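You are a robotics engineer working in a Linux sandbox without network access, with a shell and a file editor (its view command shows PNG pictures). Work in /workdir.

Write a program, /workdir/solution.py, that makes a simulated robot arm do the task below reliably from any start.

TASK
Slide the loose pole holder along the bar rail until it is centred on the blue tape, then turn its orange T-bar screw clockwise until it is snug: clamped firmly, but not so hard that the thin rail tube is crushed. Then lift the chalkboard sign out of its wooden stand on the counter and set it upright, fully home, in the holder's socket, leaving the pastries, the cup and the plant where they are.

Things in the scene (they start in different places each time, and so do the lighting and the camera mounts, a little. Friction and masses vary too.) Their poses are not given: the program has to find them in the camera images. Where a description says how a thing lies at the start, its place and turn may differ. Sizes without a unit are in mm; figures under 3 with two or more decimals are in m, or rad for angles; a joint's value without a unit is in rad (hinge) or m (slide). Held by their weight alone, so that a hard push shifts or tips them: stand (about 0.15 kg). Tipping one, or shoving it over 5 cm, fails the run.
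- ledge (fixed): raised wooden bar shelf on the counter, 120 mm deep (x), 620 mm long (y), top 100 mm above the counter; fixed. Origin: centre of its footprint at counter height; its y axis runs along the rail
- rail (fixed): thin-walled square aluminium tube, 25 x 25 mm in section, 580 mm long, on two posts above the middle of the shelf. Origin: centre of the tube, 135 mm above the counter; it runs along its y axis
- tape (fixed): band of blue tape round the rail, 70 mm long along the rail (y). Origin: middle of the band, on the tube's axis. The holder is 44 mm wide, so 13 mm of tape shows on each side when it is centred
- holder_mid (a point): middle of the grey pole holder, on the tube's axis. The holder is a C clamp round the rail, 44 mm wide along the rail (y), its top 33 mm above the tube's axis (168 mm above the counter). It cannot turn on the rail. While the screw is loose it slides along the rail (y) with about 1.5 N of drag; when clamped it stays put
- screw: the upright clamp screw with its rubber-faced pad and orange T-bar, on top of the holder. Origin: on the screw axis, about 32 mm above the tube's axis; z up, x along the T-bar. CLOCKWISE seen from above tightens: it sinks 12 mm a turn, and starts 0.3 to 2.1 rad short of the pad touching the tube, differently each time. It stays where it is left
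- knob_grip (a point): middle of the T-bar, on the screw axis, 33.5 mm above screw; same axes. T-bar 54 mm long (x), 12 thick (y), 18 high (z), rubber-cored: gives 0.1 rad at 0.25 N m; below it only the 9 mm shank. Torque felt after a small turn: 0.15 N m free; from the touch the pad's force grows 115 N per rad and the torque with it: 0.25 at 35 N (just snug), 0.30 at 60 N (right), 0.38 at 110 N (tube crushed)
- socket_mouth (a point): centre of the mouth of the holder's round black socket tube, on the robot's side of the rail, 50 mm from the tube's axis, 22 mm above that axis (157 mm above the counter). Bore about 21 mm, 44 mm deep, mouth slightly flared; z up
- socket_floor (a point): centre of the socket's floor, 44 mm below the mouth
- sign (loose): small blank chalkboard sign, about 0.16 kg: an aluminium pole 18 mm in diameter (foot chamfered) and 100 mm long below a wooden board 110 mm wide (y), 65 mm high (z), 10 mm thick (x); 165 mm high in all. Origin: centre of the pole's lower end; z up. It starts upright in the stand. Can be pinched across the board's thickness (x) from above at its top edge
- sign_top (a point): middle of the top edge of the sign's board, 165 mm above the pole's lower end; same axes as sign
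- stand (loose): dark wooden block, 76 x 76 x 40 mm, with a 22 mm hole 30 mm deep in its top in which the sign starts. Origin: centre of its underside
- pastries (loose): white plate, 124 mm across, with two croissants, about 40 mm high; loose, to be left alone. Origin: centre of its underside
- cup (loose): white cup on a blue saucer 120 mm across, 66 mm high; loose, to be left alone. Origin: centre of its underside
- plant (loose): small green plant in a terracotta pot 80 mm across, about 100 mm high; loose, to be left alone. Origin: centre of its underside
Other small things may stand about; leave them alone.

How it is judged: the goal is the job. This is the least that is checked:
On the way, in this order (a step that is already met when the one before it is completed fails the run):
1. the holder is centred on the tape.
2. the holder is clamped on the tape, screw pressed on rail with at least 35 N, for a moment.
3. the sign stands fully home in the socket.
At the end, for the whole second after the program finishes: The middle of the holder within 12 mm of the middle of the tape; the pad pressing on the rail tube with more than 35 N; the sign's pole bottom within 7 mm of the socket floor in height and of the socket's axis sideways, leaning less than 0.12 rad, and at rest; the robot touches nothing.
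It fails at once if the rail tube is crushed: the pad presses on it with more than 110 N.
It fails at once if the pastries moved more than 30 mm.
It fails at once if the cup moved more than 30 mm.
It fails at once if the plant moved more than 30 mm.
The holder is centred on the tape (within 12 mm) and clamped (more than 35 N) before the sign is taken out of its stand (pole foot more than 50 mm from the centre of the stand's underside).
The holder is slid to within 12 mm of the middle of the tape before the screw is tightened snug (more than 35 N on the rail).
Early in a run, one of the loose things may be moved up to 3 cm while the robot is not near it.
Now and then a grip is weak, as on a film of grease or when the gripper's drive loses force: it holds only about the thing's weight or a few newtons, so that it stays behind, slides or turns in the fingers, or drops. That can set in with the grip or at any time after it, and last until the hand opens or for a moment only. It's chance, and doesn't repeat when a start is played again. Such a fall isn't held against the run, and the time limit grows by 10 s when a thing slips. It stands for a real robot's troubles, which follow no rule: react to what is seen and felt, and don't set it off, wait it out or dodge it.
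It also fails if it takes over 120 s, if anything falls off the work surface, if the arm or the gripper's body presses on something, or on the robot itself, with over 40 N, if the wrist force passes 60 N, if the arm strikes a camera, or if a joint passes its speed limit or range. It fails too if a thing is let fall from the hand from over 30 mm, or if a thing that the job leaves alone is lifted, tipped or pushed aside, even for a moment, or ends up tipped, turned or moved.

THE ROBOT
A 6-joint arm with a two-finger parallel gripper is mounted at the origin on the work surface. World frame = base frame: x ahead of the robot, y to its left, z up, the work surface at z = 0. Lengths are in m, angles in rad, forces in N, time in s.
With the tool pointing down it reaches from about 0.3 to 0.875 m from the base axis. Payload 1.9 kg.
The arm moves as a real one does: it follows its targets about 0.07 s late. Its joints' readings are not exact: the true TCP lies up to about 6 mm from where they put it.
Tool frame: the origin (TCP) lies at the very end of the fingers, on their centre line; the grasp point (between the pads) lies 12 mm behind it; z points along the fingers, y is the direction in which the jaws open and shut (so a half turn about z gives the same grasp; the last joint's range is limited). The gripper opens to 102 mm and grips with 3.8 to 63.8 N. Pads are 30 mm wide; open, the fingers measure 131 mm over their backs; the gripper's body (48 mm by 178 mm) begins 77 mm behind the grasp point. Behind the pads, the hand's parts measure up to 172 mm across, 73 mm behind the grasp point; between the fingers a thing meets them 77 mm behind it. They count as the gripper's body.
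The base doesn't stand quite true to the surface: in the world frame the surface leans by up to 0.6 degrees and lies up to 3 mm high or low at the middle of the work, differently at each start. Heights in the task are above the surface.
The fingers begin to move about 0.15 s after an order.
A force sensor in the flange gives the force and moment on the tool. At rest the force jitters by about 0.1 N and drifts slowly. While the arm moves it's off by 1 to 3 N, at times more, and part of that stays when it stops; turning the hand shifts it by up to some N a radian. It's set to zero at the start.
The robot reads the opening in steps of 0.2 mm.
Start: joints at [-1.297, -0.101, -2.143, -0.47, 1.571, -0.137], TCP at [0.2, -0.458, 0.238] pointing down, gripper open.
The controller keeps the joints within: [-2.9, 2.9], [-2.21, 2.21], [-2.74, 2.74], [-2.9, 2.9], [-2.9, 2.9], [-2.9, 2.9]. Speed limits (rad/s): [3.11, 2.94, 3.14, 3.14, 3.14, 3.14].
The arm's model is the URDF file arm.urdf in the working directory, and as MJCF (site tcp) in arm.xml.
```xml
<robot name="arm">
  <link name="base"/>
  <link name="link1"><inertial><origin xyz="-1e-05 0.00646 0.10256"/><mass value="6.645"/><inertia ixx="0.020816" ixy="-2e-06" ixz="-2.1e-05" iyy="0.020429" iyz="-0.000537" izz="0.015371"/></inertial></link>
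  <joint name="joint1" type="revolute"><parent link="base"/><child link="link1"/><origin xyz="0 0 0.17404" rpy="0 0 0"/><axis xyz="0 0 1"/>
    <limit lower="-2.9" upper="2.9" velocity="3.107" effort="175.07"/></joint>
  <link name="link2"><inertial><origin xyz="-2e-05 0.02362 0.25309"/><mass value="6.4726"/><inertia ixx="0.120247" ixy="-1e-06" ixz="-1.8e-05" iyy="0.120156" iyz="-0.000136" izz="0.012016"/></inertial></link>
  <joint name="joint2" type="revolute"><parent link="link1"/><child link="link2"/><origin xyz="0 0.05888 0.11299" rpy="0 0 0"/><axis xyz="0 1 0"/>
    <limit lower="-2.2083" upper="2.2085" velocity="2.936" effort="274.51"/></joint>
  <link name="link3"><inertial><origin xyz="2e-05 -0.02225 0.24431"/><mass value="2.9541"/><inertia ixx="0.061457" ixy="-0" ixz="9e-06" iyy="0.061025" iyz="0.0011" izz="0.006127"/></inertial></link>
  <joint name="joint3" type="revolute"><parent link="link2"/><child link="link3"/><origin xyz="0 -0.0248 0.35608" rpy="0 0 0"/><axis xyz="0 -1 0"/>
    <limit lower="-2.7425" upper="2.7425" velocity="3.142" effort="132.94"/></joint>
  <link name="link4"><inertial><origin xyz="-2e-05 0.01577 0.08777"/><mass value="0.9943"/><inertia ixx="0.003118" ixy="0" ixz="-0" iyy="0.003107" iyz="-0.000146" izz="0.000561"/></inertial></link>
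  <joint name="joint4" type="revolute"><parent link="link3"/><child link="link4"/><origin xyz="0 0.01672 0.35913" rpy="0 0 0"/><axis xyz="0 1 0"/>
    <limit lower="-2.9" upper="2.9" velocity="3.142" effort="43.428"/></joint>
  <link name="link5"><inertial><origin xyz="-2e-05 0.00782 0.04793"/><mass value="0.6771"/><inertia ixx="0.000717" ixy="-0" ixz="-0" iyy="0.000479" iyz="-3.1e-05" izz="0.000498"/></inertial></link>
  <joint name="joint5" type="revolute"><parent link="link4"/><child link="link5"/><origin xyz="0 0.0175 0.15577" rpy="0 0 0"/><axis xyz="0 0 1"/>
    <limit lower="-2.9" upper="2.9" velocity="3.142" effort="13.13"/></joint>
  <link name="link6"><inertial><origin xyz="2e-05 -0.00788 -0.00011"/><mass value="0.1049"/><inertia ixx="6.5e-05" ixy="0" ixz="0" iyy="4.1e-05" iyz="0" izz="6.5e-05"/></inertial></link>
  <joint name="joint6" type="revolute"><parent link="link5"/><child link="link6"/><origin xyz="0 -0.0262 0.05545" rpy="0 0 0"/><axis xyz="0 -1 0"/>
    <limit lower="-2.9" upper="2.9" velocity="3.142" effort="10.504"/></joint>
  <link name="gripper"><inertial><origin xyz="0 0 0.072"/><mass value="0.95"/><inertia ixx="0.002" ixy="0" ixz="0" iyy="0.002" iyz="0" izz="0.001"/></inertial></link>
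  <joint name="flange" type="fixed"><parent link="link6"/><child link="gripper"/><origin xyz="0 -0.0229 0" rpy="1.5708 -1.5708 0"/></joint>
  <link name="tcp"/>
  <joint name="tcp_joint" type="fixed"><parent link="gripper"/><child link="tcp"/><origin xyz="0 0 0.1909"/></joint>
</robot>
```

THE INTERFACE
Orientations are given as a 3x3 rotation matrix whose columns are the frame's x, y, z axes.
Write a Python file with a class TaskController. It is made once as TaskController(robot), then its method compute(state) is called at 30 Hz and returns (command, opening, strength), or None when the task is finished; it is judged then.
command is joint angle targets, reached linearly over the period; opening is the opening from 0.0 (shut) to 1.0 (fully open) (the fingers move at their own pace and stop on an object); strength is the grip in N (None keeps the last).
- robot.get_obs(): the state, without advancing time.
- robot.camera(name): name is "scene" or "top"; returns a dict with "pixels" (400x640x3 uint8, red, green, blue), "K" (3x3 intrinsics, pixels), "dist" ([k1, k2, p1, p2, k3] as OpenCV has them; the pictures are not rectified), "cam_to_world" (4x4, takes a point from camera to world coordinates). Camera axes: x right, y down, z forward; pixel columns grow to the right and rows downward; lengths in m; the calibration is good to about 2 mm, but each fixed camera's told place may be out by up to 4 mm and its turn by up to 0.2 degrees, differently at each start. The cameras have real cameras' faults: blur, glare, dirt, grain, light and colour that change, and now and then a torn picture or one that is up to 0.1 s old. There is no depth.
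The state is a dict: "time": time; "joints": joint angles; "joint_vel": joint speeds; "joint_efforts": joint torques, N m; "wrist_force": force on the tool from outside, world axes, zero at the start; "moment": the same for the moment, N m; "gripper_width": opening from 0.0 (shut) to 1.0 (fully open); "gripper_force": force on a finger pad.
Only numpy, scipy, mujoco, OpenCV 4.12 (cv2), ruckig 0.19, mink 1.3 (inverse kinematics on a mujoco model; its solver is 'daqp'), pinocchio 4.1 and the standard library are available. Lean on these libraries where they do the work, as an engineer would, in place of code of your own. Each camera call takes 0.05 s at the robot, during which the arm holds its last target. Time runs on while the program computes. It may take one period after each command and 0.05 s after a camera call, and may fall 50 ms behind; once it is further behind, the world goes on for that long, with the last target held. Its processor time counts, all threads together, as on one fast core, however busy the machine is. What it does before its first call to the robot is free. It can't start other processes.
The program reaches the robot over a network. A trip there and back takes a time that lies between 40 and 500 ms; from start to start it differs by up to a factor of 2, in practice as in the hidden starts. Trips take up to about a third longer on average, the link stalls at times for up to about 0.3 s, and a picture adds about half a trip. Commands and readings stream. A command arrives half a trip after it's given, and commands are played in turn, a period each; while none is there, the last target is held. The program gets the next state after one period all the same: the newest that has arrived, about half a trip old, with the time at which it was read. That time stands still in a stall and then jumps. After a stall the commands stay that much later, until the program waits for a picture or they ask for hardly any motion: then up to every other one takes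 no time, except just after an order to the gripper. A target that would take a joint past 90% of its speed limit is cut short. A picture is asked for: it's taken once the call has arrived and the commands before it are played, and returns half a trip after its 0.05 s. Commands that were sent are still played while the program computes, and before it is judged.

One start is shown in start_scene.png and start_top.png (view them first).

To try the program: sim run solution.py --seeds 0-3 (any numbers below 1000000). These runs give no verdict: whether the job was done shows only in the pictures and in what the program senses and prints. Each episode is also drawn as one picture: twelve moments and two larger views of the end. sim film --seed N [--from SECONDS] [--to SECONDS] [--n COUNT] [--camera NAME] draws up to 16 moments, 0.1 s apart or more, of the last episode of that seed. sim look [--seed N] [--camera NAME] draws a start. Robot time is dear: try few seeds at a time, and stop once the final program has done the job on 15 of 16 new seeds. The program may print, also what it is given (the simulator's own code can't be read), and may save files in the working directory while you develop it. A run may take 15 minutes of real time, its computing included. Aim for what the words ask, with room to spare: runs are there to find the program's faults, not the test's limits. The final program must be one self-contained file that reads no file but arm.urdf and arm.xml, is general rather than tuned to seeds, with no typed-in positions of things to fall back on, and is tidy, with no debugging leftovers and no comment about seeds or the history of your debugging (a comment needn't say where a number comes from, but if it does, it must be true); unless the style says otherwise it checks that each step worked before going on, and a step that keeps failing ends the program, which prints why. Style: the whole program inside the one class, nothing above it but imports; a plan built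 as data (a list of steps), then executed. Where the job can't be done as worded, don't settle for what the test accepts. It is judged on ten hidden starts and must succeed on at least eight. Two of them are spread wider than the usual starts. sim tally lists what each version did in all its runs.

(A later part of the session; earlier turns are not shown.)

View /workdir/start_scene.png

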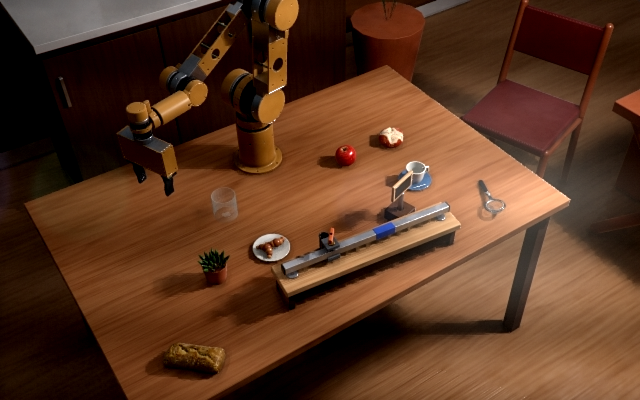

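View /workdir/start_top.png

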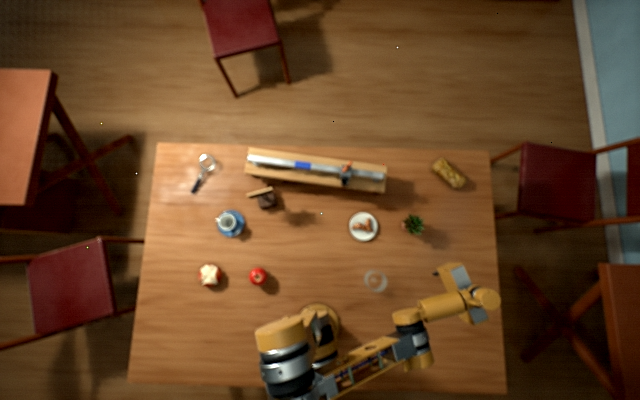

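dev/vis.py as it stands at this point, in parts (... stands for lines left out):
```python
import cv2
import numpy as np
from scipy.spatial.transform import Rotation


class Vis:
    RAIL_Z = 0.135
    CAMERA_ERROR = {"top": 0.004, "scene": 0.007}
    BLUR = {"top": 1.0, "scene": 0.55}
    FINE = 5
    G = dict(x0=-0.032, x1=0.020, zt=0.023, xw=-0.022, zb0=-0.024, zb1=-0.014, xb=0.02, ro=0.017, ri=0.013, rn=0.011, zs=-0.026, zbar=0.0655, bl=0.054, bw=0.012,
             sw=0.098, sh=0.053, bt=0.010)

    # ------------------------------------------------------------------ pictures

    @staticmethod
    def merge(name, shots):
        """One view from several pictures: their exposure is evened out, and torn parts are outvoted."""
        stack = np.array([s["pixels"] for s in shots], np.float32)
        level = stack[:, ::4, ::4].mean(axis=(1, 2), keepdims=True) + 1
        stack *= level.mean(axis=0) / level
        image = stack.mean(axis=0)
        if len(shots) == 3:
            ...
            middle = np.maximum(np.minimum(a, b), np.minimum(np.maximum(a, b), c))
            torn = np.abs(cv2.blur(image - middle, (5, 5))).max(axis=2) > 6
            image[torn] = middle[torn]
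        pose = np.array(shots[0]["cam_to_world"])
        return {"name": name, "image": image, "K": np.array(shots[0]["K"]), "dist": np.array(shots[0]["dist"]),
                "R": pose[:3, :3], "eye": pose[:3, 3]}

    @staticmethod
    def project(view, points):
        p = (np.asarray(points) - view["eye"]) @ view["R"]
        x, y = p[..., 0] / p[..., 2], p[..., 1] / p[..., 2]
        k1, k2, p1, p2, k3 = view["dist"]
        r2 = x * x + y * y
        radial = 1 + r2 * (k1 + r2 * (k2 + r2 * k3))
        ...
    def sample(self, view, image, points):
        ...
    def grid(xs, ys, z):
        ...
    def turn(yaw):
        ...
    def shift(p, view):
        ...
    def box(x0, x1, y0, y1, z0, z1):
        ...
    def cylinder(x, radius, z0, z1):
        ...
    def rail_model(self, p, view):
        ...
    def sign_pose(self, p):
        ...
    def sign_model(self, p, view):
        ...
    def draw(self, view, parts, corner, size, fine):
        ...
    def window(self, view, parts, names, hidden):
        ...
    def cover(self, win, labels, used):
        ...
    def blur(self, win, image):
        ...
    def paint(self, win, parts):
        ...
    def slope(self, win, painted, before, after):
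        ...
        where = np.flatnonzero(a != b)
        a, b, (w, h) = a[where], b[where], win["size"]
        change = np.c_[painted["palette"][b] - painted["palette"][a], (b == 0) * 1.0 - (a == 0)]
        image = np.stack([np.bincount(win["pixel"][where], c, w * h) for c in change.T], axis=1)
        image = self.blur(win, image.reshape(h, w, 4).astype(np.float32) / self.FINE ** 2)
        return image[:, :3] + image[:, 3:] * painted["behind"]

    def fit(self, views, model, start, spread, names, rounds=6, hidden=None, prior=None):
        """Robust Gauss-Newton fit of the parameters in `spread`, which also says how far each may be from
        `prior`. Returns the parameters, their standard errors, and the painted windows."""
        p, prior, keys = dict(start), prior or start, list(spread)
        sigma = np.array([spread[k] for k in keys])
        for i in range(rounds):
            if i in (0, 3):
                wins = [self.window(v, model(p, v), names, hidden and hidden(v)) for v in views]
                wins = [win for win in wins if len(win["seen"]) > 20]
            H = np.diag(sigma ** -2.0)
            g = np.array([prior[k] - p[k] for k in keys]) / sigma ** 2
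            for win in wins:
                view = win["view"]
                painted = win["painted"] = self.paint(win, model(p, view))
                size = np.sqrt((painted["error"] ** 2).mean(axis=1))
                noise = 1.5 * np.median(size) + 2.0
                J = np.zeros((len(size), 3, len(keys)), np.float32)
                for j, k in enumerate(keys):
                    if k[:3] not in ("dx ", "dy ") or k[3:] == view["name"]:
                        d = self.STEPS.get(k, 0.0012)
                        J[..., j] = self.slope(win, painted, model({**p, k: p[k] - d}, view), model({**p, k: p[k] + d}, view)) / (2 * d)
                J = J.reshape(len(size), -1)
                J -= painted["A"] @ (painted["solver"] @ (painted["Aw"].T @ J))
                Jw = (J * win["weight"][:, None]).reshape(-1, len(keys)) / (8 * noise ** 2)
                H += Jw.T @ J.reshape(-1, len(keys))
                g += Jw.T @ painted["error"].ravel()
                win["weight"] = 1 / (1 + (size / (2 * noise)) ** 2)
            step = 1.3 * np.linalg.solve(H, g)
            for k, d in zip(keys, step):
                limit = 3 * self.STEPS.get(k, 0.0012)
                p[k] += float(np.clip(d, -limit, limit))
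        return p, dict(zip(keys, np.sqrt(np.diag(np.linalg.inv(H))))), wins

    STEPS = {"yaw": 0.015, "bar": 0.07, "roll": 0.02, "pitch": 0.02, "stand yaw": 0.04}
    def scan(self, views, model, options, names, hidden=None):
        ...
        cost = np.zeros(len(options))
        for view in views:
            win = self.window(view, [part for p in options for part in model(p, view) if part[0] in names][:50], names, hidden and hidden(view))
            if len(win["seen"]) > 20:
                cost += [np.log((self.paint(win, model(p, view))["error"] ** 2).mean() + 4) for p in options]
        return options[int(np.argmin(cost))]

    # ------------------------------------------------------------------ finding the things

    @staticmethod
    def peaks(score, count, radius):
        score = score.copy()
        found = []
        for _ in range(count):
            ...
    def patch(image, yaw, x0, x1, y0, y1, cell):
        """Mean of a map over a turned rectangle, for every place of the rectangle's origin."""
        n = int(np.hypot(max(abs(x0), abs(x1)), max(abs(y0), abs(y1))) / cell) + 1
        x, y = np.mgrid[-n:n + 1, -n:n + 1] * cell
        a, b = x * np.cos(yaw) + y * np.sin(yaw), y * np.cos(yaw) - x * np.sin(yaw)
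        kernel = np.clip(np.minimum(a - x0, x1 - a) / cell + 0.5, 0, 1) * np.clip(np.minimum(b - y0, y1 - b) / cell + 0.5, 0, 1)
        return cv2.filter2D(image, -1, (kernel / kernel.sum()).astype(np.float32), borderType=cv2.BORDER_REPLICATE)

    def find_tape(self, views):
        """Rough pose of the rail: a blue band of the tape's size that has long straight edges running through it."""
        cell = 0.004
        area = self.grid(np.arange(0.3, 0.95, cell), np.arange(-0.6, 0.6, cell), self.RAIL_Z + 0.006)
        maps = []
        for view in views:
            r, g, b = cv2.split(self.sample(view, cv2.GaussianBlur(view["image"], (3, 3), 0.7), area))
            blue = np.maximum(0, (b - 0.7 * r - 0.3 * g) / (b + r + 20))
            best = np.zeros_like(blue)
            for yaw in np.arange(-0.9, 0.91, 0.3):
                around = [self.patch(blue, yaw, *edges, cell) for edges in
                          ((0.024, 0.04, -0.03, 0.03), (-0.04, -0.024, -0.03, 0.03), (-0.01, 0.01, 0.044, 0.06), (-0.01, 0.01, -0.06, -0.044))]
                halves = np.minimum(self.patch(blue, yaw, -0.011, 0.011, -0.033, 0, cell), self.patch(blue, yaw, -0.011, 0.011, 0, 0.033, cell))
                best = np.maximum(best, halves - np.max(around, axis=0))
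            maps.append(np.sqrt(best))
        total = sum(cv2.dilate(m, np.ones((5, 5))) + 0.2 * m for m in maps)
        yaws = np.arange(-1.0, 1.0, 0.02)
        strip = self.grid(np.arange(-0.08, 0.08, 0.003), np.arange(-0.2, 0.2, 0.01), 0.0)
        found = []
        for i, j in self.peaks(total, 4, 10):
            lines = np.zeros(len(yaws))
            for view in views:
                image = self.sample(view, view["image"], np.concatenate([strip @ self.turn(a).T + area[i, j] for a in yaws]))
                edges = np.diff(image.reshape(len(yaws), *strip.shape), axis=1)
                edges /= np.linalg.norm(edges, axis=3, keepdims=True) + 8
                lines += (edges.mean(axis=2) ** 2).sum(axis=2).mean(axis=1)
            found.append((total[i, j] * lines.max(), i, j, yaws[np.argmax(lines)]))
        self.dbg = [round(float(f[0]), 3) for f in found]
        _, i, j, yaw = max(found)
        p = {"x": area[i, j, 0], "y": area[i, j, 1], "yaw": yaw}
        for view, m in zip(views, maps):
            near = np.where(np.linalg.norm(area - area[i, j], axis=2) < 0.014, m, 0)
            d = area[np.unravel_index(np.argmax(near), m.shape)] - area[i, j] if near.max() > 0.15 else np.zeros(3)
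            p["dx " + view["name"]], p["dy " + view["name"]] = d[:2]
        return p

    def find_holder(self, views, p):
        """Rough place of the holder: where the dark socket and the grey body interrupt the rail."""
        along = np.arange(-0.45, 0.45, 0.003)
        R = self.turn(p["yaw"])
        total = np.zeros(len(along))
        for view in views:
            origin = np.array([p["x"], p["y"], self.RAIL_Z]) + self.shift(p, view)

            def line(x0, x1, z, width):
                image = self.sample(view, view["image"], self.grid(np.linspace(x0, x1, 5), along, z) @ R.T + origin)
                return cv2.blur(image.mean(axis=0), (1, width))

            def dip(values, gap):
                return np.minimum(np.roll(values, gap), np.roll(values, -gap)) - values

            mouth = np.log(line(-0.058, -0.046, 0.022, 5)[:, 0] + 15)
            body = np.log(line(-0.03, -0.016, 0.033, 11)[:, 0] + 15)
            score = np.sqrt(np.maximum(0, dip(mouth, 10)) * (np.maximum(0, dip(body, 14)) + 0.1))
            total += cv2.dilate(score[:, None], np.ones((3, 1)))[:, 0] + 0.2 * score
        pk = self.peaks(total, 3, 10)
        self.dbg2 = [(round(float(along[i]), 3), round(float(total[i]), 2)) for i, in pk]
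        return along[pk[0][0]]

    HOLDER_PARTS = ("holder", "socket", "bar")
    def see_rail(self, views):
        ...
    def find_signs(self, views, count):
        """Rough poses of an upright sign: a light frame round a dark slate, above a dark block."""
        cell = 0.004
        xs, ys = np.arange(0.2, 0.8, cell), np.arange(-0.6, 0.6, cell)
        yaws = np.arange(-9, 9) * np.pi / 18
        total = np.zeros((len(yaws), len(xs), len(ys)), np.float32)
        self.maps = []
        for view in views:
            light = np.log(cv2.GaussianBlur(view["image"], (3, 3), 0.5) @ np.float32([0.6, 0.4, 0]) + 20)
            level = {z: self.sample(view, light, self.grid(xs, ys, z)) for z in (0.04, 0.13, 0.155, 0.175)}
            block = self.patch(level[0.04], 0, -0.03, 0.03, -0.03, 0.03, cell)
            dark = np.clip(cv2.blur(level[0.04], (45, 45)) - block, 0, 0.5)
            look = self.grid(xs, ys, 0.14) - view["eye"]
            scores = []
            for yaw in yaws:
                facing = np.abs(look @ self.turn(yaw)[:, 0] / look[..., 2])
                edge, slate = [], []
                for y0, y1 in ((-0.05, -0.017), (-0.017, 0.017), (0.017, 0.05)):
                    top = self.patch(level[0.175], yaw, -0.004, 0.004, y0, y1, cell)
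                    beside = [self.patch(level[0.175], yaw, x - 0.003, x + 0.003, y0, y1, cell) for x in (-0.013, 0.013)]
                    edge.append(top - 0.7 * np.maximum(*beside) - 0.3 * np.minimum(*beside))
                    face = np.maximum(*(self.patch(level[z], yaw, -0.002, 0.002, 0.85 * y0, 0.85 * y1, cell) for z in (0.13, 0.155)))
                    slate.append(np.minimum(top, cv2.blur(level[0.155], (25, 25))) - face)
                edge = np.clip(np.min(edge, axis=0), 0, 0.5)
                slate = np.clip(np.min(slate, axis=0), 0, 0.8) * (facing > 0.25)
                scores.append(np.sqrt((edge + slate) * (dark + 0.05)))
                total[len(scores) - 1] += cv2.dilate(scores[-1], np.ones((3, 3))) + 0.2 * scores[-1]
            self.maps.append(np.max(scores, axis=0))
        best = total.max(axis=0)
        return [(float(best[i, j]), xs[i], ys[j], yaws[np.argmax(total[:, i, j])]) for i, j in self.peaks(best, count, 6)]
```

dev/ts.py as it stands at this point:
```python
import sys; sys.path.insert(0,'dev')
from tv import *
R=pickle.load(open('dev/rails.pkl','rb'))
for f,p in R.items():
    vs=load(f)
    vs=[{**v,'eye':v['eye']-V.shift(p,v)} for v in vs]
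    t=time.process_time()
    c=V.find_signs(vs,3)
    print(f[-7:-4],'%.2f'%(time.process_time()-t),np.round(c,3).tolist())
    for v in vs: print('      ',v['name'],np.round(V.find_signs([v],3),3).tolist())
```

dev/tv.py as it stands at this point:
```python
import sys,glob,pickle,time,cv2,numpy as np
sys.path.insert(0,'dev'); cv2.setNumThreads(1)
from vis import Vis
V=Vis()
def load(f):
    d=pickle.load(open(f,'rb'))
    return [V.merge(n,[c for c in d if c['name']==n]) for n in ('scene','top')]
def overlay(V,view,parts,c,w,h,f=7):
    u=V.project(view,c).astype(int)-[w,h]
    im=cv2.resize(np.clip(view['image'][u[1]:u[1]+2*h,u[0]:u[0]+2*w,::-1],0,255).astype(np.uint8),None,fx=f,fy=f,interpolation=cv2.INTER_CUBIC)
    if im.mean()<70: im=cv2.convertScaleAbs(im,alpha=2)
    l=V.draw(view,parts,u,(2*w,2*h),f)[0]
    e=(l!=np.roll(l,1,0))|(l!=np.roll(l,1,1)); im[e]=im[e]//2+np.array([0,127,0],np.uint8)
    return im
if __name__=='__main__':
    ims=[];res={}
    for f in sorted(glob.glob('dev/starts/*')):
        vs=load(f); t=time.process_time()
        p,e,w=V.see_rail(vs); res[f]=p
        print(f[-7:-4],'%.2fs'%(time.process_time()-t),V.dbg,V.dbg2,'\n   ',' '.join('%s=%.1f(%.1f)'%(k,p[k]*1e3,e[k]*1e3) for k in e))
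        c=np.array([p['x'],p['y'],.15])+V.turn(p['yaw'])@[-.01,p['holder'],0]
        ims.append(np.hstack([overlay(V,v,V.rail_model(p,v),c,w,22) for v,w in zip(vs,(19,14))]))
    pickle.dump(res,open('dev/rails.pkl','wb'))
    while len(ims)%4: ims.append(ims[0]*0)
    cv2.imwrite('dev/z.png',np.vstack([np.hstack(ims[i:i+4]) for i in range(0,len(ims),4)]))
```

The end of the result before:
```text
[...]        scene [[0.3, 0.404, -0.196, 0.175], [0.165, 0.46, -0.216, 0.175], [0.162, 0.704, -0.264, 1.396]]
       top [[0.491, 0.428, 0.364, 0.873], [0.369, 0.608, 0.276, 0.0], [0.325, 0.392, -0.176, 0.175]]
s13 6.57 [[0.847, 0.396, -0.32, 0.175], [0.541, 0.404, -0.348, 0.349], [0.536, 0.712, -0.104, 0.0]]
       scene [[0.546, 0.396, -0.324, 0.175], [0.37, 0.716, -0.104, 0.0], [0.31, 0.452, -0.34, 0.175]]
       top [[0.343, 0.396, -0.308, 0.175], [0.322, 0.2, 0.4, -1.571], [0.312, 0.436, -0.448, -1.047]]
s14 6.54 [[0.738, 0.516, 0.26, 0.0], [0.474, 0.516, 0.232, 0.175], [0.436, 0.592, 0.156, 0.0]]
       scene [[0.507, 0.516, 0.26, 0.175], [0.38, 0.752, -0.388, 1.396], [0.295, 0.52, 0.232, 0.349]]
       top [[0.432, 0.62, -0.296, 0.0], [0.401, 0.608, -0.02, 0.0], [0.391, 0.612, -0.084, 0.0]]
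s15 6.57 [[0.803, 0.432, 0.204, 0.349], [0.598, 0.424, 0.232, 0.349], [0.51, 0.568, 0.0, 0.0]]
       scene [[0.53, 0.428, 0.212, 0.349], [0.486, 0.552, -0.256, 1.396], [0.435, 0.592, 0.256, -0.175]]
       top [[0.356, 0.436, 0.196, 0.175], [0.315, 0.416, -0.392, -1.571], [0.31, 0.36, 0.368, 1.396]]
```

```bash
cd /workdir; python3 - <<'E'
s=open('dev/vis.py').read()
s=s.replace("x0=-0.032, x1=0.020, zt=0.023, xw=-0.022, zb0=-0.024, zb1=-0.014, xb=0.02, ro=0.017, ri=0.013, rn=0.011, zs=-0.026, zbar=0.0655, bl=0.054, bw=0.012",
"x0=-0.031, x1=0.015, zt=0.017, xw=-0.020, zb0=-0.029, zb1=-0.013, xb=0.015, ro=0.016, ri=0.013, rn=0.012, zs=-0.026, zbar=0.066, bl=0.054, bw=0.011")
# faster patch
a=s.index("    @staticmethod\n    def patch"); b=s.index("    def find_tape")
s=s[:a]+'''    def patch(self, image, yaw, xs, ys):
        """Mean of a map over a turned pattern of points, for every place of the pattern's origin."""
        offsets = np.round(self.grid(xs, ys, 0.0).reshape(-1, 3) @ self.turn(yaw)[:2].T / self.CELL).astype(int)
        n, (h, w) = int(np.abs(offsets).max()), image.shape
        padded = cv2.copyMakeBorder(image, n, n, n, n, cv2.BORDER_REPLICATE)
        return sum(padded[n + i:n + i + h, n + j:n + j + w] for i, j in offsets) / len(offsets)

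    CELL = 0.0035

'''+s[b:]
s=s.replace("        cell = 0.004\n        area","        cell = self.CELL\n        area")
a=s.index("                around = ["); b=s.index("                best = np.maximum(best")
s=s[:a]+'''                across, along = np.array([-0.007, 0, 0.007]), np.array([0.005, 0.016, 0.027])
                halves = np.minimum(self.patch(blue, yaw, across, along), self.patch(blue, yaw, across, -along))
                around = [self.patch(blue, yaw, [0.03 * side], [-0.02, 0, 0.02]) for side in (-1, 1)]
                around += [self.patch(blue, yaw, across, [0.05 * side]) for side in (-1, 1)]
'''+s[b:]
# windows: groups
s=s.replace("wins = [self.window(v, model(p, v), names, hidden and hidden(v)) for v in views]","wins = [self.window(v, model(p, v), names, hidden and hidden(v)) for v in views for names in groups]")
s=s.replace("spread, names, rounds=6","spread, groups, rounds=6")
s=s[:s.index("    def find_holder")]
s+='''    SHADES = {"background": (1.0, 0.68, 0.42), "shelf": (1.1, 0.88, 0.55), "rail": (0.95, 0.9, 0.85), "tape": (0.25, 0.35, 0.9),
              "holder": (0.5, 0.48, 0.48), "socket": (0.3, 0.26, 0.24), "bore": (0.1, 0.1, 0.1), "nut": (0.9, 0.7, 0.35),
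              "shank": (0.7, 0.6, 0.5), "bar": (1.15, 0.62, 0.32), "stand": (0.42, 0.25, 0.18), "pole": (0.75, 0.55, 0.42),
              "board": (1.15, 0.9, 0.6), "slate": (0.25, 0.2, 0.17)}

    def likeness(self, win, parts):
        """Correlation of a window with the model in its usual colours, whatever the light."""
        labels, names = self.draw(win["view"], parts, win["corner"], win["size"], 3)
        colours = np.float32([self.SHADES[name] for name in names])[labels]
        expected = self.blur(win, cv2.resize(colours, tuple(win["size"]), interpolation=cv2.INTER_AREA))
        a, b = expected - expected.mean(axis=0), win["seen"] - win["seen"].mean(axis=0)
        return float((a * b).sum() / np.sqrt((a * a).sum() * ((b * b).sum() + 9 * b.size)))

    def scan(self, views, model, options, names, hidden=None):
        """The one of several parameter sets that looks most like the pictures, and its likeness in each."""
        scores = np.zeros((len(options), len(views)))
        for i, view in enumerate(views):
            models = [model(p, view) for p in options]
            win = self.window(view, sum(models, []), names, hidden and hidden(view))
            if len(win["seen"]) > 20:
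                scores[:, i] = [self.likeness(win, parts) for parts in models]
        best = int(np.argmax(scores.sum(axis=1)))
        return options[best], scores[best]

    def find_holders(self, views, p):
        """Likely places of the holder: where a dark socket and a grey body interrupt the rail."""
        along = np.arange(-0.48, 0.48, 0.003)
        R = self.turn(p["yaw"])
        total = np.zeros(len(along))
        for view in views:
            origin = np.array([p["x"], p["y"], self.RAIL_Z]) + self.shift(p, view)
            dips = []
            for x0, x1, z, width, gap in ((-0.058, -0.046, 0.022, 5, 10), (-0.03, -0.016, 0.033, 11, 14)):
                image = self.sample(view, view["image"], self.grid(np.linspace(x0, x1, 5), along, z) @ R.T + origin)
                red = np.log(cv2.blur(image.mean(axis=0), (1, width))[:, 0] + 15)
                dips.append(np.maximum(0, np.minimum(np.roll(red, gap), np.roll(red, -gap)) - red))
            score = np.sqrt(dips[0] * (dips[1] + 0.1))
            total += cv2.dilate(score[:, None], np.ones((3, 1)))[:, 0] + 0.2 * score
        return [along[i] for i, in self.peaks(total, 4, 10)]

    HOLDER_PARTS = ("holder", "socket", "bar")

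    def see_rail(self, views):
        p = self.find_tape(views)
        found = [self.scan(views, self.rail_model, [{**p, "holder": s + d, "bar": 0.0, "span": (min(s, 0) - 0.1, max(s, 0) + 0.1)} for d in (-0.003, 0, 0.003)],
                           self.HOLDER_PARTS) for s in self.find_holders(views, p)]
        self.dbg2 = [np.round(f[1], 2).tolist() for f in found]
        p = max(found, key=lambda f: f[1].sum())[0]
        shifts = {f"d{a} {v['name']}": self.CAMERA_ERROR[v["name"]] for v in views for a in "xy"}
        prior = {**p, **{k: 0.0 for k in shifts}}
        spread = {"x": 0.02, "y": 0.02, "yaw": 0.1, "holder": 0.02, **shifts}
        p = self.fit(views, self.rail_model, p, spread, [("holder", "socket"), ("tape",)], 3, prior=prior)[0]
        p = self.scan(views, self.rail_model, [{**p, "bar": a} for a in np.arange(-12, 12) * np.pi / 24], ("bar",))[0]
        self.bar0 = p["bar"]
        return self.fit(views, self.rail_model, p, {**spread, "bar": 0.1}, [self.HOLDER_PARTS, ("tape",)], 4, prior={**prior, "bar": p["bar"]})

    def find_signs(self, views, rail, count):
        """Likely poses of the upright sign: a light frame round a dark slate, above a dark block."""
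        xs, ys = np.arange(0.25, 0.8, self.CELL), np.arange(-0.6, 0.6, self.CELL)
        yaws = np.arange(-9, 9) * np.pi / 18
        total = np.zeros((len(yaws), len(xs), len(ys)), np.float32)
        for view in views:
            image = cv2.GaussianBlur(view["image"], (3, 3), 0.5)
            light = np.log(np.dstack([image @ np.float32([0.4, 0.6, 0]), image.max(axis=2)]) + 20)
            level = {z: cv2.split(self.sample(view, light, self.grid(xs, ys, z) + self.shift(rail, view))) for z in (0.04, 0.13, 0.155, 0.175)}
            dark = np.clip(cv2.blur(level[0.04][1], (51, 51)) - cv2.blur(level[0.04][1], (15, 15)), 0, 0.5)
            face = np.maximum(level[0.13][1], level[0.155][1])
            around = cv2.blur(level[0.155][1], (29, 29))
            look = self.grid(xs, ys, 0.14) - view["eye"]
            look = (look[..., :2] / look[..., 2:]).astype(np.float32)
            for i, yaw in enumerate(yaws):
                edge, slate = [], []
                for y in (-0.033, 0.0, 0.033):
                    third = y + np.array([-0.011, 0, 0.011])
                    top, *beside = (self.patch(level[0.175][0], yaw, [x], third) for x in (0, -0.013, 0.013))
                    edge.append(top - 0.7 * np.maximum(*beside) - 0.3 * np.minimum(*beside))
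                    slate.append(np.minimum(top, around) - self.patch(face, yaw, [0], 0.9 * third))
                facing = np.abs(look @ self.turn(yaw)[:2, 0].astype(np.float32)) > 0.25
                score = np.clip(np.min(edge, axis=0), 0, 0.5) + np.clip(np.min(slate, axis=0), 0, 0.8) * facing
                score = np.sqrt(score * (dark + 0.05))
                total[i] += cv2.dilate(score, np.ones((3, 3))) + 0.2 * score
        local = (self.grid(xs, ys, 0.0) - [rail["x"], rail["y"], 0]) @ self.turn(rail["yaw"])
        best = total.max(axis=0) * ((local[..., 0] < -0.09) | (np.abs(local[..., 1]) > 0.45))
        return [{"x": xs[i], "y": ys[j], "yaw": yaws[np.argmax(total[:, i, j])]} for i, j in self.peaks(best, count, 9)]

    SIGN_PARTS = ("stand", "pole", "board")

    def see_sign(self, views, rail):
        shifts = {k: v for k, v in rail.items() if k[:3] in ("dx ", "dy ")}
        upright = {"z": 0.1425, "roll": 0.0, "pitch": 0.0, "stand x": 0.0, "stand y": 0.0, **shifts}

        def hidden(view):
            parts = self.rail_model({**rail, "span": (-0.45, 0.45)}, view)
            return parts if (view["eye"] - [rail["x"], rail["y"], 0]) @ self.turn(rail["yaw"])[:, 0] > 0 else None

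        found = []
        for guess in self.find_signs(views, rail, 6):
            options = [{**upright, **guess, "stand yaw": a} for a in np.arange(4) * np.pi / 8]
            found.append(self.scan(views, self.sign_model, options, self.SIGN_PARTS, hidden))
        self.dbg = [np.round(f[1], 2).tolist() for f in found]
        p = max(found, key=lambda f: f[1].sum())[0]
        spread = {"x": 0.02, "y": 0.02, "yaw": 0.3, "stand yaw": 0.3, "z": 0.002}
        p = self.fit(views, self.sign_model, p, spread, [self.SIGN_PARTS], 3, hidden)[0]
        spread.update({"stand x": 0.002, "stand y": 0.002, "roll": 0.03, "pitch": 0.03})
        p, e, w = self.fit(views, self.sign_model, p, spread, [self.SIGN_PARTS], 5, hidden, prior={**p, **upright})
        self.dbg2 = np.round(self.scan(views, self.sign_model, [p], self.SIGN_PARTS, hidden)[1], 2)
        self.hidden = hidden
        return p, e, w
'''
a=s.index("    def scan("); b=s.index("    # ------------------------------------------------------------------ finding the things")
s=s[:a]+s[b:]
open('dev/vis.py','w').write(s)
E
sed -i "s/V.dbg,V.dbg2,/V.dbg,V.dbg2,round(V.bar0,2),/" dev/tv.py
cat > dev/ts.py <<'E'
import sys; sys.path.insert(0,'dev')
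from tv import *
R=pickle.load(open('dev/rails.pkl','rb'))
ims=[];res={}
for f,r in R.items():
    vs=load(f)
    t=time.process_time()
    p,e,w=V.see_sign(vs,r); res[f]=p
    print(f[-7:-4],'%.2fs'%(time.process_time()-t),V.dbg,V.dbg2,'\n   ',' '.join('%s=%.1f(%.1f)'%(k,p[k]*1e3,e[k]*1e3) for k in e))
    c=np.array([p['x'],p['y'],.09])
    ims.append(np.hstack([overlay(V,v,V.sign_model(p,v),c,w,36,5) for v,w in zip(vs,(24,24))]))
pickle.dump(res,open('dev/signs.pkl','wb'))
while len(ims)%4: ims.append(ims[0]*0)
cv2.imwrite('dev/z2.png',np.vstack([np.hstack(ims[i:i+4]) for i in range(0,len(ims),4)]))
E
export OMP_NUM_THREADS=1 OPENBLAS_NUM_THREADS=1; python3 dev/tv.py && python3 dev/ts.py
```

View /workdir/dev/z2.png

```text
s00 1.08s [0.47, 0.014, 0.01, 0.008] [[0.49, 0.66], [0.3, -0.09], [0.26, 0.21], [-0.04, 0.15]] 0.0 
    x=666.3(3.4) y=23.4(3.4) yaw=-132.1(2.1) holder=-145.7(0.4) dx scene=-12.0(3.4) dy scene=7.4(3.4) dx top=4.0(3.4) dy top=-2.5(3.4) bar=200.7(22.4)
s01 1.18s [0.334, 0.028, 0.021, 0.036] [[0.52, 0.6], [0.26, -0.1], [0.5, 0.37], [0.25, -0.05]] -0.39 
    x=656.8(3.4) y=239.7(3.5) yaw=125.4(2.0) holder=-155.2(0.5) dx scene=3.3(3.4) dy scene=-6.2(3.4) dx top=-1.1(3.4) dy top=2.0(3.4) bar=-463.0(12.4)
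s02 0.98s [0.409, 0.025, 0.025, 0.03] [[0.12, 0.32], [0.37, 0.68], [0.32, 0.1], [0.31, 0.36]] -0.13 
    x=633.6(3.4) y=92.9(3.5) yaw=-109.5(1.9) holder=-153.7(0.4) dx scene=-0.8(3.4) dy scene=5.0(3.4) dx top=0.2(3.4) dy top=-1.8(3.4) bar=-20.6(20.7)
s03 1.00s [0.52, 0.035, 0.025, 0.02] [[0.51, 0.67], [0.0, 0.26], [0.33, 0.17], [0.03, 0.46]] -0.52 
    x=692.8(3.4) y=108.8(3.4) yaw=17.9(1.4) holder=-208.5(0.4) dx scene=4.0(3.4) dy scene=-0.7(3.4) dx top=-1.4(3.4) dy top=0.0(3.4) bar=-477.2(20.6)
s04 0.99s [0.403, 0.031, 0.032, 0.032] [[0.37, 0.71], [0.28, 0.24], [0.04, 0.25], [0.11, 0.27]] -0.39 
    x=622.4(3.4) y=41.2(3.4) yaw=-107.6(1.6) holder=-160.8(0.4) dx scene=-3.7(3.4) dy scene=3.6(3.4) dx top=1.2(3.4) dy top=-1.3(3.4) bar=-401.2(18.5)
s05 0.98s [0.41, 0.026, 0.044, 0.022] [[0.51, 0.54], [-0.12, 0.01], [-0.04, 0.52], [0.17, 0.17]] -0.26 
    x=627.5(3.4) y=160.4(3.5) yaw=-40.7(2.6) holder=-126.2(0.5) dx scene=3.1(3.4) dy scene=-2.3(3.4) dx top=-1.1(3.4) dy top=0.7(3.4) bar=-217.5(23.7)
s06 0.98s [0.313, 0.023, 0.02, 0.011] [[0.17, 0.57], [-0.1, 0.44], [0.13, -0.0], [-0.1, 0.06]] -1.44 
    x=625.1(3.4) y=65.1(3.5) yaw=-7.4(1.9) holder=-249.8(0.5) dx scene=1.3(3.4) dy scene=-1.6(3.5) dx top=-0.6(3.4) dy top=0.5(3.4) bar=-1396.4(40.5)
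s07 1.43s [0.554, 0.036, 0.065, 0.04] [[0.33, 0.66], [0.32, 0.23], [0.13, 0.2], [0.18, 0.13]] -0.26 
    x=541.2(3.4) y=170.2(3.4) yaw=-52.1(1.4) holder=-228.4(0.3) dx scene=-3.1(3.4) dy scene=5.7(3.4) dx top=1.0(3.4) dy top=-2.1(3.4) bar=-215.6(20.5)
s08 1.01s [0.317, 0.021, 0.023, 0.014] [[0.44, 0.73], [0.26, 0.33], [-0.04, 0.05], [0.18, 0.09]] -0.13 
    x=684.4(3.4) y=67.4(3.4) yaw=66.4(1.5) holder=-179.0(0.4) dx scene=9.2(3.4) dy scene=-0.7(3.4) dx top=-3.2(3.4) dy top=0.2(3.4) bar=-178.5(15.1)
s09 1.05s [0.27, 0.022, 0.022, 0.015] [[0.44, 0.49], [0.28, 0.2], [0.38, 0.17], [-0.22, 0.49]] -0.13 
    x=566.0(3.4) y=49.7(3.5) yaw=69.5(2.3) holder=-141.6(0.4) dx scene=2.1(3.4) dy scene=4.5(3.5) dx top=-1.0(3.4) dy top=-1.5(3.4) bar=124.1(24.3)
s10 1.02s [0.468, 0.032, 0.024, 0.026] [[0.28, 0.16], [0.28, 0.75], [0.35, -0.09], [0.19, 0.27]] -0.26 
    x=619.4(3.4) y=-37.9(3.4) yaw=-102.7(2.1) holder=-134.2(0.4) dx scene=6.4(3.4) dy scene=4.0(3.4) dx top=-2.2(3.4) dy top=-1.5(3.4) bar=-176.0(23.6)
s11 1.21s [0.249, 0.019, 0.018, 0.015] [[0.42, 0.62], [0.42, 0.18], [0.08, -0.0], [0.11, 0.07]] -0.39 
    x=513.5(3.4) y=50.7(3.5) yaw=-110.1(1.6) holder=-230.6(0.4) dx scene=3.5(3.4) dy scene=-3.4(3.5) dx top=-1.3(3.4) dy top=1.1(3.4) bar=-349.7(26.8)
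s12 0.99s [0.154, 0.023, 0.023, 0.016] [[0.27, 0.57], [0.09, 0.21], [0.02, 0.42], [-0.16, 0.5]] -0.52 
    x=678.1(3.4) y=186.2(3.5) yaw=-21.5(1.5) holder=-271.3(0.6) dx scene=0.8(3.4) dy scene=0.0(3.5) dx top=-0.5(3.4) dy top=-0.2(3.4) bar=-439.0(24.1)
s13 0.99s [0.336, 0.024, 0.029, 0.025] [[0.4, 0.59], [-0.23, 0.56], [0.0, 0.21], [-0.09, 0.03]] -0.92 
    x=695.8(3.4) y=153.1(3.5) yaw=-80.1(2.4) holder=-239.4(0.8) dx scene=10.9(3.4) dy scene=-5.1(3.5) dx top=-3.7(3.4) dy top=1.7(3.4) bar=-942.3(43.5)
s14 1.39s [0.413, 0.022, 0.027, 0.019] [[0.45, 0.58], [0.31, 0.14], [0.29, 0.15], [-0.21, 0.53]] -0.13 
    x=669.9(3.4) y=20.1(3.5) yaw=88.5(2.0) holder=-146.5(0.5) dx scene=3.0(3.4) dy scene=2.9(3.5) dx top=-1.1(3.4) dy top=-1.1(3.4) bar=95.0(25.4)
s15 0.99s [0.482, 0.022, 0.046, 0.016] [[0.48, 0.59], [0.34, 0.26], [0.25, 0.4], [0.54, 0.33]] -0.79 
    x=547.8(3.4) y=155.2(3.5) yaw=-89.3(2.6) holder=-145.1(0.4) dx scene=7.9(3.4) dy scene=-0.3(3.5) dx top=-2.7(3.4) dy top=-0.1(3.4) bar=-851.1(19.5)
s00 0.49s [[0.8, 0.5], [0.51, 0.44], [0.49, 0.24], [0.24, 0.03], [0.29, -0.0], [0.01, -0.01]] [0.85 0.54] 
    x=538.0(0.2) y=-59.9(0.3) yaw=-280.2(4.4) stand yaw=392.7(28.0) z=143.0(0.2) stand x=3.5(1.1) stand y=-0.4(1.0) roll=-13.5(5.7) pitch=2.0(6.8)
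s01 0.50s [[0.7, 0.33], [0.38, 0.36], [0.15, 0.15], [0.28, 0.27], [0.24, 0.4], [0.02, -0.18]] [0.8  0.37] 
    x=435.9(0.2) y=208.6(0.2) yaw=-314.1(3.0) stand yaw=-382.7(12.1) z=141.8(0.2) stand x=10.2(0.6) stand y=-4.2(0.6) roll=-1.0(3.3) pitch=98.6(3.8)
s02 0.49s [[0.72, 0.6], [0.5, 0.43], [0.08, 0.36], [0.11, 0.32], [-0.04, -0.19], [0.31, 0.33]] [0.82 0.62] 
    x=475.4(0.3) y=-58.4(0.2) yaw=352.0(2.2) stand yaw=234.4(18.7) z=145.4(0.3) stand x=6.5(0.7) stand y=2.9(0.6) roll=5.9(4.5) pitch=45.8(3.3)
s03 0.52s [[0.63, 0.56], [0.2, 0.05], [0.44, 0.59], [0.31, 0.42], [0.37, 0.47], [0.24, 0.44]] [0.63 0.56] 
    x=490.8(0.2) y=228.3(0.3) yaw=223.7(2.7) stand yaw=83.9(8.3) z=143.6(0.3) stand x=3.1(0.6) stand y=3.9(0.6) roll=-9.5(5.0) pitch=37.5(4.3)
s04 0.49s [[0.69, 0.65], [0.41, 0.44], [0.43, 0.49], [0.12, -0.12], [0.1, -0.06], [0.46, 0.53]] [0.81 0.68] 
    x=424.2(0.2) y=141.2(0.2) yaw=233.4(2.7) stand yaw=-73.7(6.8) z=148.0(0.3) stand x=1.7(0.5) stand y=1.1(0.6) roll=-10.9(4.0) pitch=31.5(3.6)
s05 0.52s [[0.66, 0.52], [0.05, 0.11], [0.47, 0.07], [0.34, 0.33], [0.15, 0.09], [0.32, 0.36]] [0.78 0.54] 
    x=388.0(0.3) y=-259.1(0.2) yaw=167.7(3.1) stand yaw=167.7(9.3) z=146.9(0.3) stand x=7.9(0.6) stand y=0.1(0.6) roll=10.5(4.6) pitch=79.1(3.8)
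s06 0.50s [[0.84, 0.51], [0.5, 0.34], [0.25, 0.15], [0.4, 0.18], [0.32, 0.44], [-0.03, 0.35]] [0.83 0.4 ] 
    x=516.5(0.3) y=-244.7(0.2) yaw=18.2(3.6) stand yaw=46.3(18.7) z=143.9(0.3) stand x=3.3(0.7) stand y=1.8(0.7) roll=-14.4(4.3) pitch=34.2(4.2)
s07 0.51s [[0.69, 0.46], [0.37, 0.16], [0.33, 0.52], [0.46, 0.19], [0.07, -0.0], [0.26, 0.13]] [0.68 0.35] 
    x=367.8(0.3) y=253.4(0.3) yaw=-1.6(3.8) stand yaw=260.2(13.3) z=144.1(0.3) stand x=3.3(0.7) stand y=1.5(0.6) roll=-12.7(4.1) pitch=20.3(4.6)
s08 0.54s [[0.62, 0.47], [0.21, 0.57], [0.07, 0.05], [0.27, 0.08], [0.16, 0.3], [0.38, 0.24]] [0.67 0.5 ] 
    x=478.9(0.2) y=209.8(0.2) yaw=-503.4(4.6) stand yaw=1268.6(6.1) z=139.3(0.3) stand x=4.6(0.6) stand y=-0.3(0.5) roll=-0.8(3.4) pitch=43.3(4.8)
s09 0.51s [[0.73, 0.3], [0.32, 0.04], [0.28, 0.43], [0.32, 0.47], [0.43, 0.29], [0.15, 0.3]] [0.87 0.3 ] 
    x=462.5(0.3) y=-74.5(0.3) yaw=4.4(3.8) stand yaw=-14.2(21.6) z=148.9(0.4) stand x=7.8(0.7) stand y=0.6(0.8) roll=-11.2(4.5) pitch=69.9(4.2)
s10 0.51s [[0.5, 0.6], [0.41, 0.37], [0.46, 0.34], [-0.0, -0.1], [0.24, 0.04], [0.6, 0.5]] [0.65 0.49] 
    x=475.8(0.8) y=252.7(0.8) yaw=882.5(9.6) stand yaw=557.4(20.3) z=132.3(0.9) stand x=2.4(1.4) stand y=2.3(1.2) roll=-59.1(12.4) pitch=-44.2(9.1)
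s11 0.54s [[0.67, 0.23], [0.34, 0.09], [0.45, 0.45], [0.26, 0.06], [0.08, 0.08], [0.02, -0.01]] [0.43 0.55] 
    x=487.0(0.6) y=-450.0(0.6) yaw=-325.9(14.0) stand yaw=943.2(18.2) z=135.9(0.7) stand x=2.8(1.2) stand y=-2.7(1.2) roll=-57.4(9.8) pitch=73.0(9.6)
s12 0.57s [[0.55, 0.43], [0.1, 0.43], [0.1, 0.52], [0.19, 0.63], [0.51, 0.11], [-0.07, 0.21]] [0.66 0.55] 
    x=392.9(0.3) y=-187.3(0.2) yaw=159.8(3.4) stand yaw=74.1(13.0) z=133.8(0.4) stand x=5.1(0.8) stand y=-2.4(0.7) roll=8.5(4.8) pitch=60.9(4.3)
s13 0.57s [[0.54, 0.42], [0.46, 0.19], [0.06, 0.27], [0.29, 0.51], [0.14, 0.39], [0.33, -0.22]] [0.78 0.52] 
    x=396.8(0.4) y=-325.5(0.2) yaw=248.9(3.3) stand yaw=82.0(7.0) z=153.1(0.4) stand x=7.0(0.6) stand y=2.8(0.5) roll=-7.7(4.3) pitch=66.7(3.8)
s14 0.50s [[0.54, 0.55], [0.46, 0.43], [0.14, 0.42], [0.38, 0.45], [0.11, 0.42], [0.25, 0.02]] [0.63 0.61] 
    x=513.6(0.2) y=259.5(0.3) yaw=94.5(3.8) stand yaw=-239.5(15.0) z=144.9(0.3) stand x=4.7(0.8) stand y=1.5(0.8) roll=0.8(5.9) pitch=46.9(5.4)
s15 0.48s [[0.63, 0.39], [0.29, 0.39], [0.38, 0.24], [0.35, 0.42], [0.4, 0.23], [0.28, 0.67]] [0.78 0.44] 
    x=429.5(0.3) y=211.7(0.3) yaw=277.5(2.6) stand yaw=526.4(20.4) z=148.3(0.3) stand x=3.1(0.8) stand y=1.9(0.8) roll=2.4(4.4) pitch=33.7(3.8)
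```

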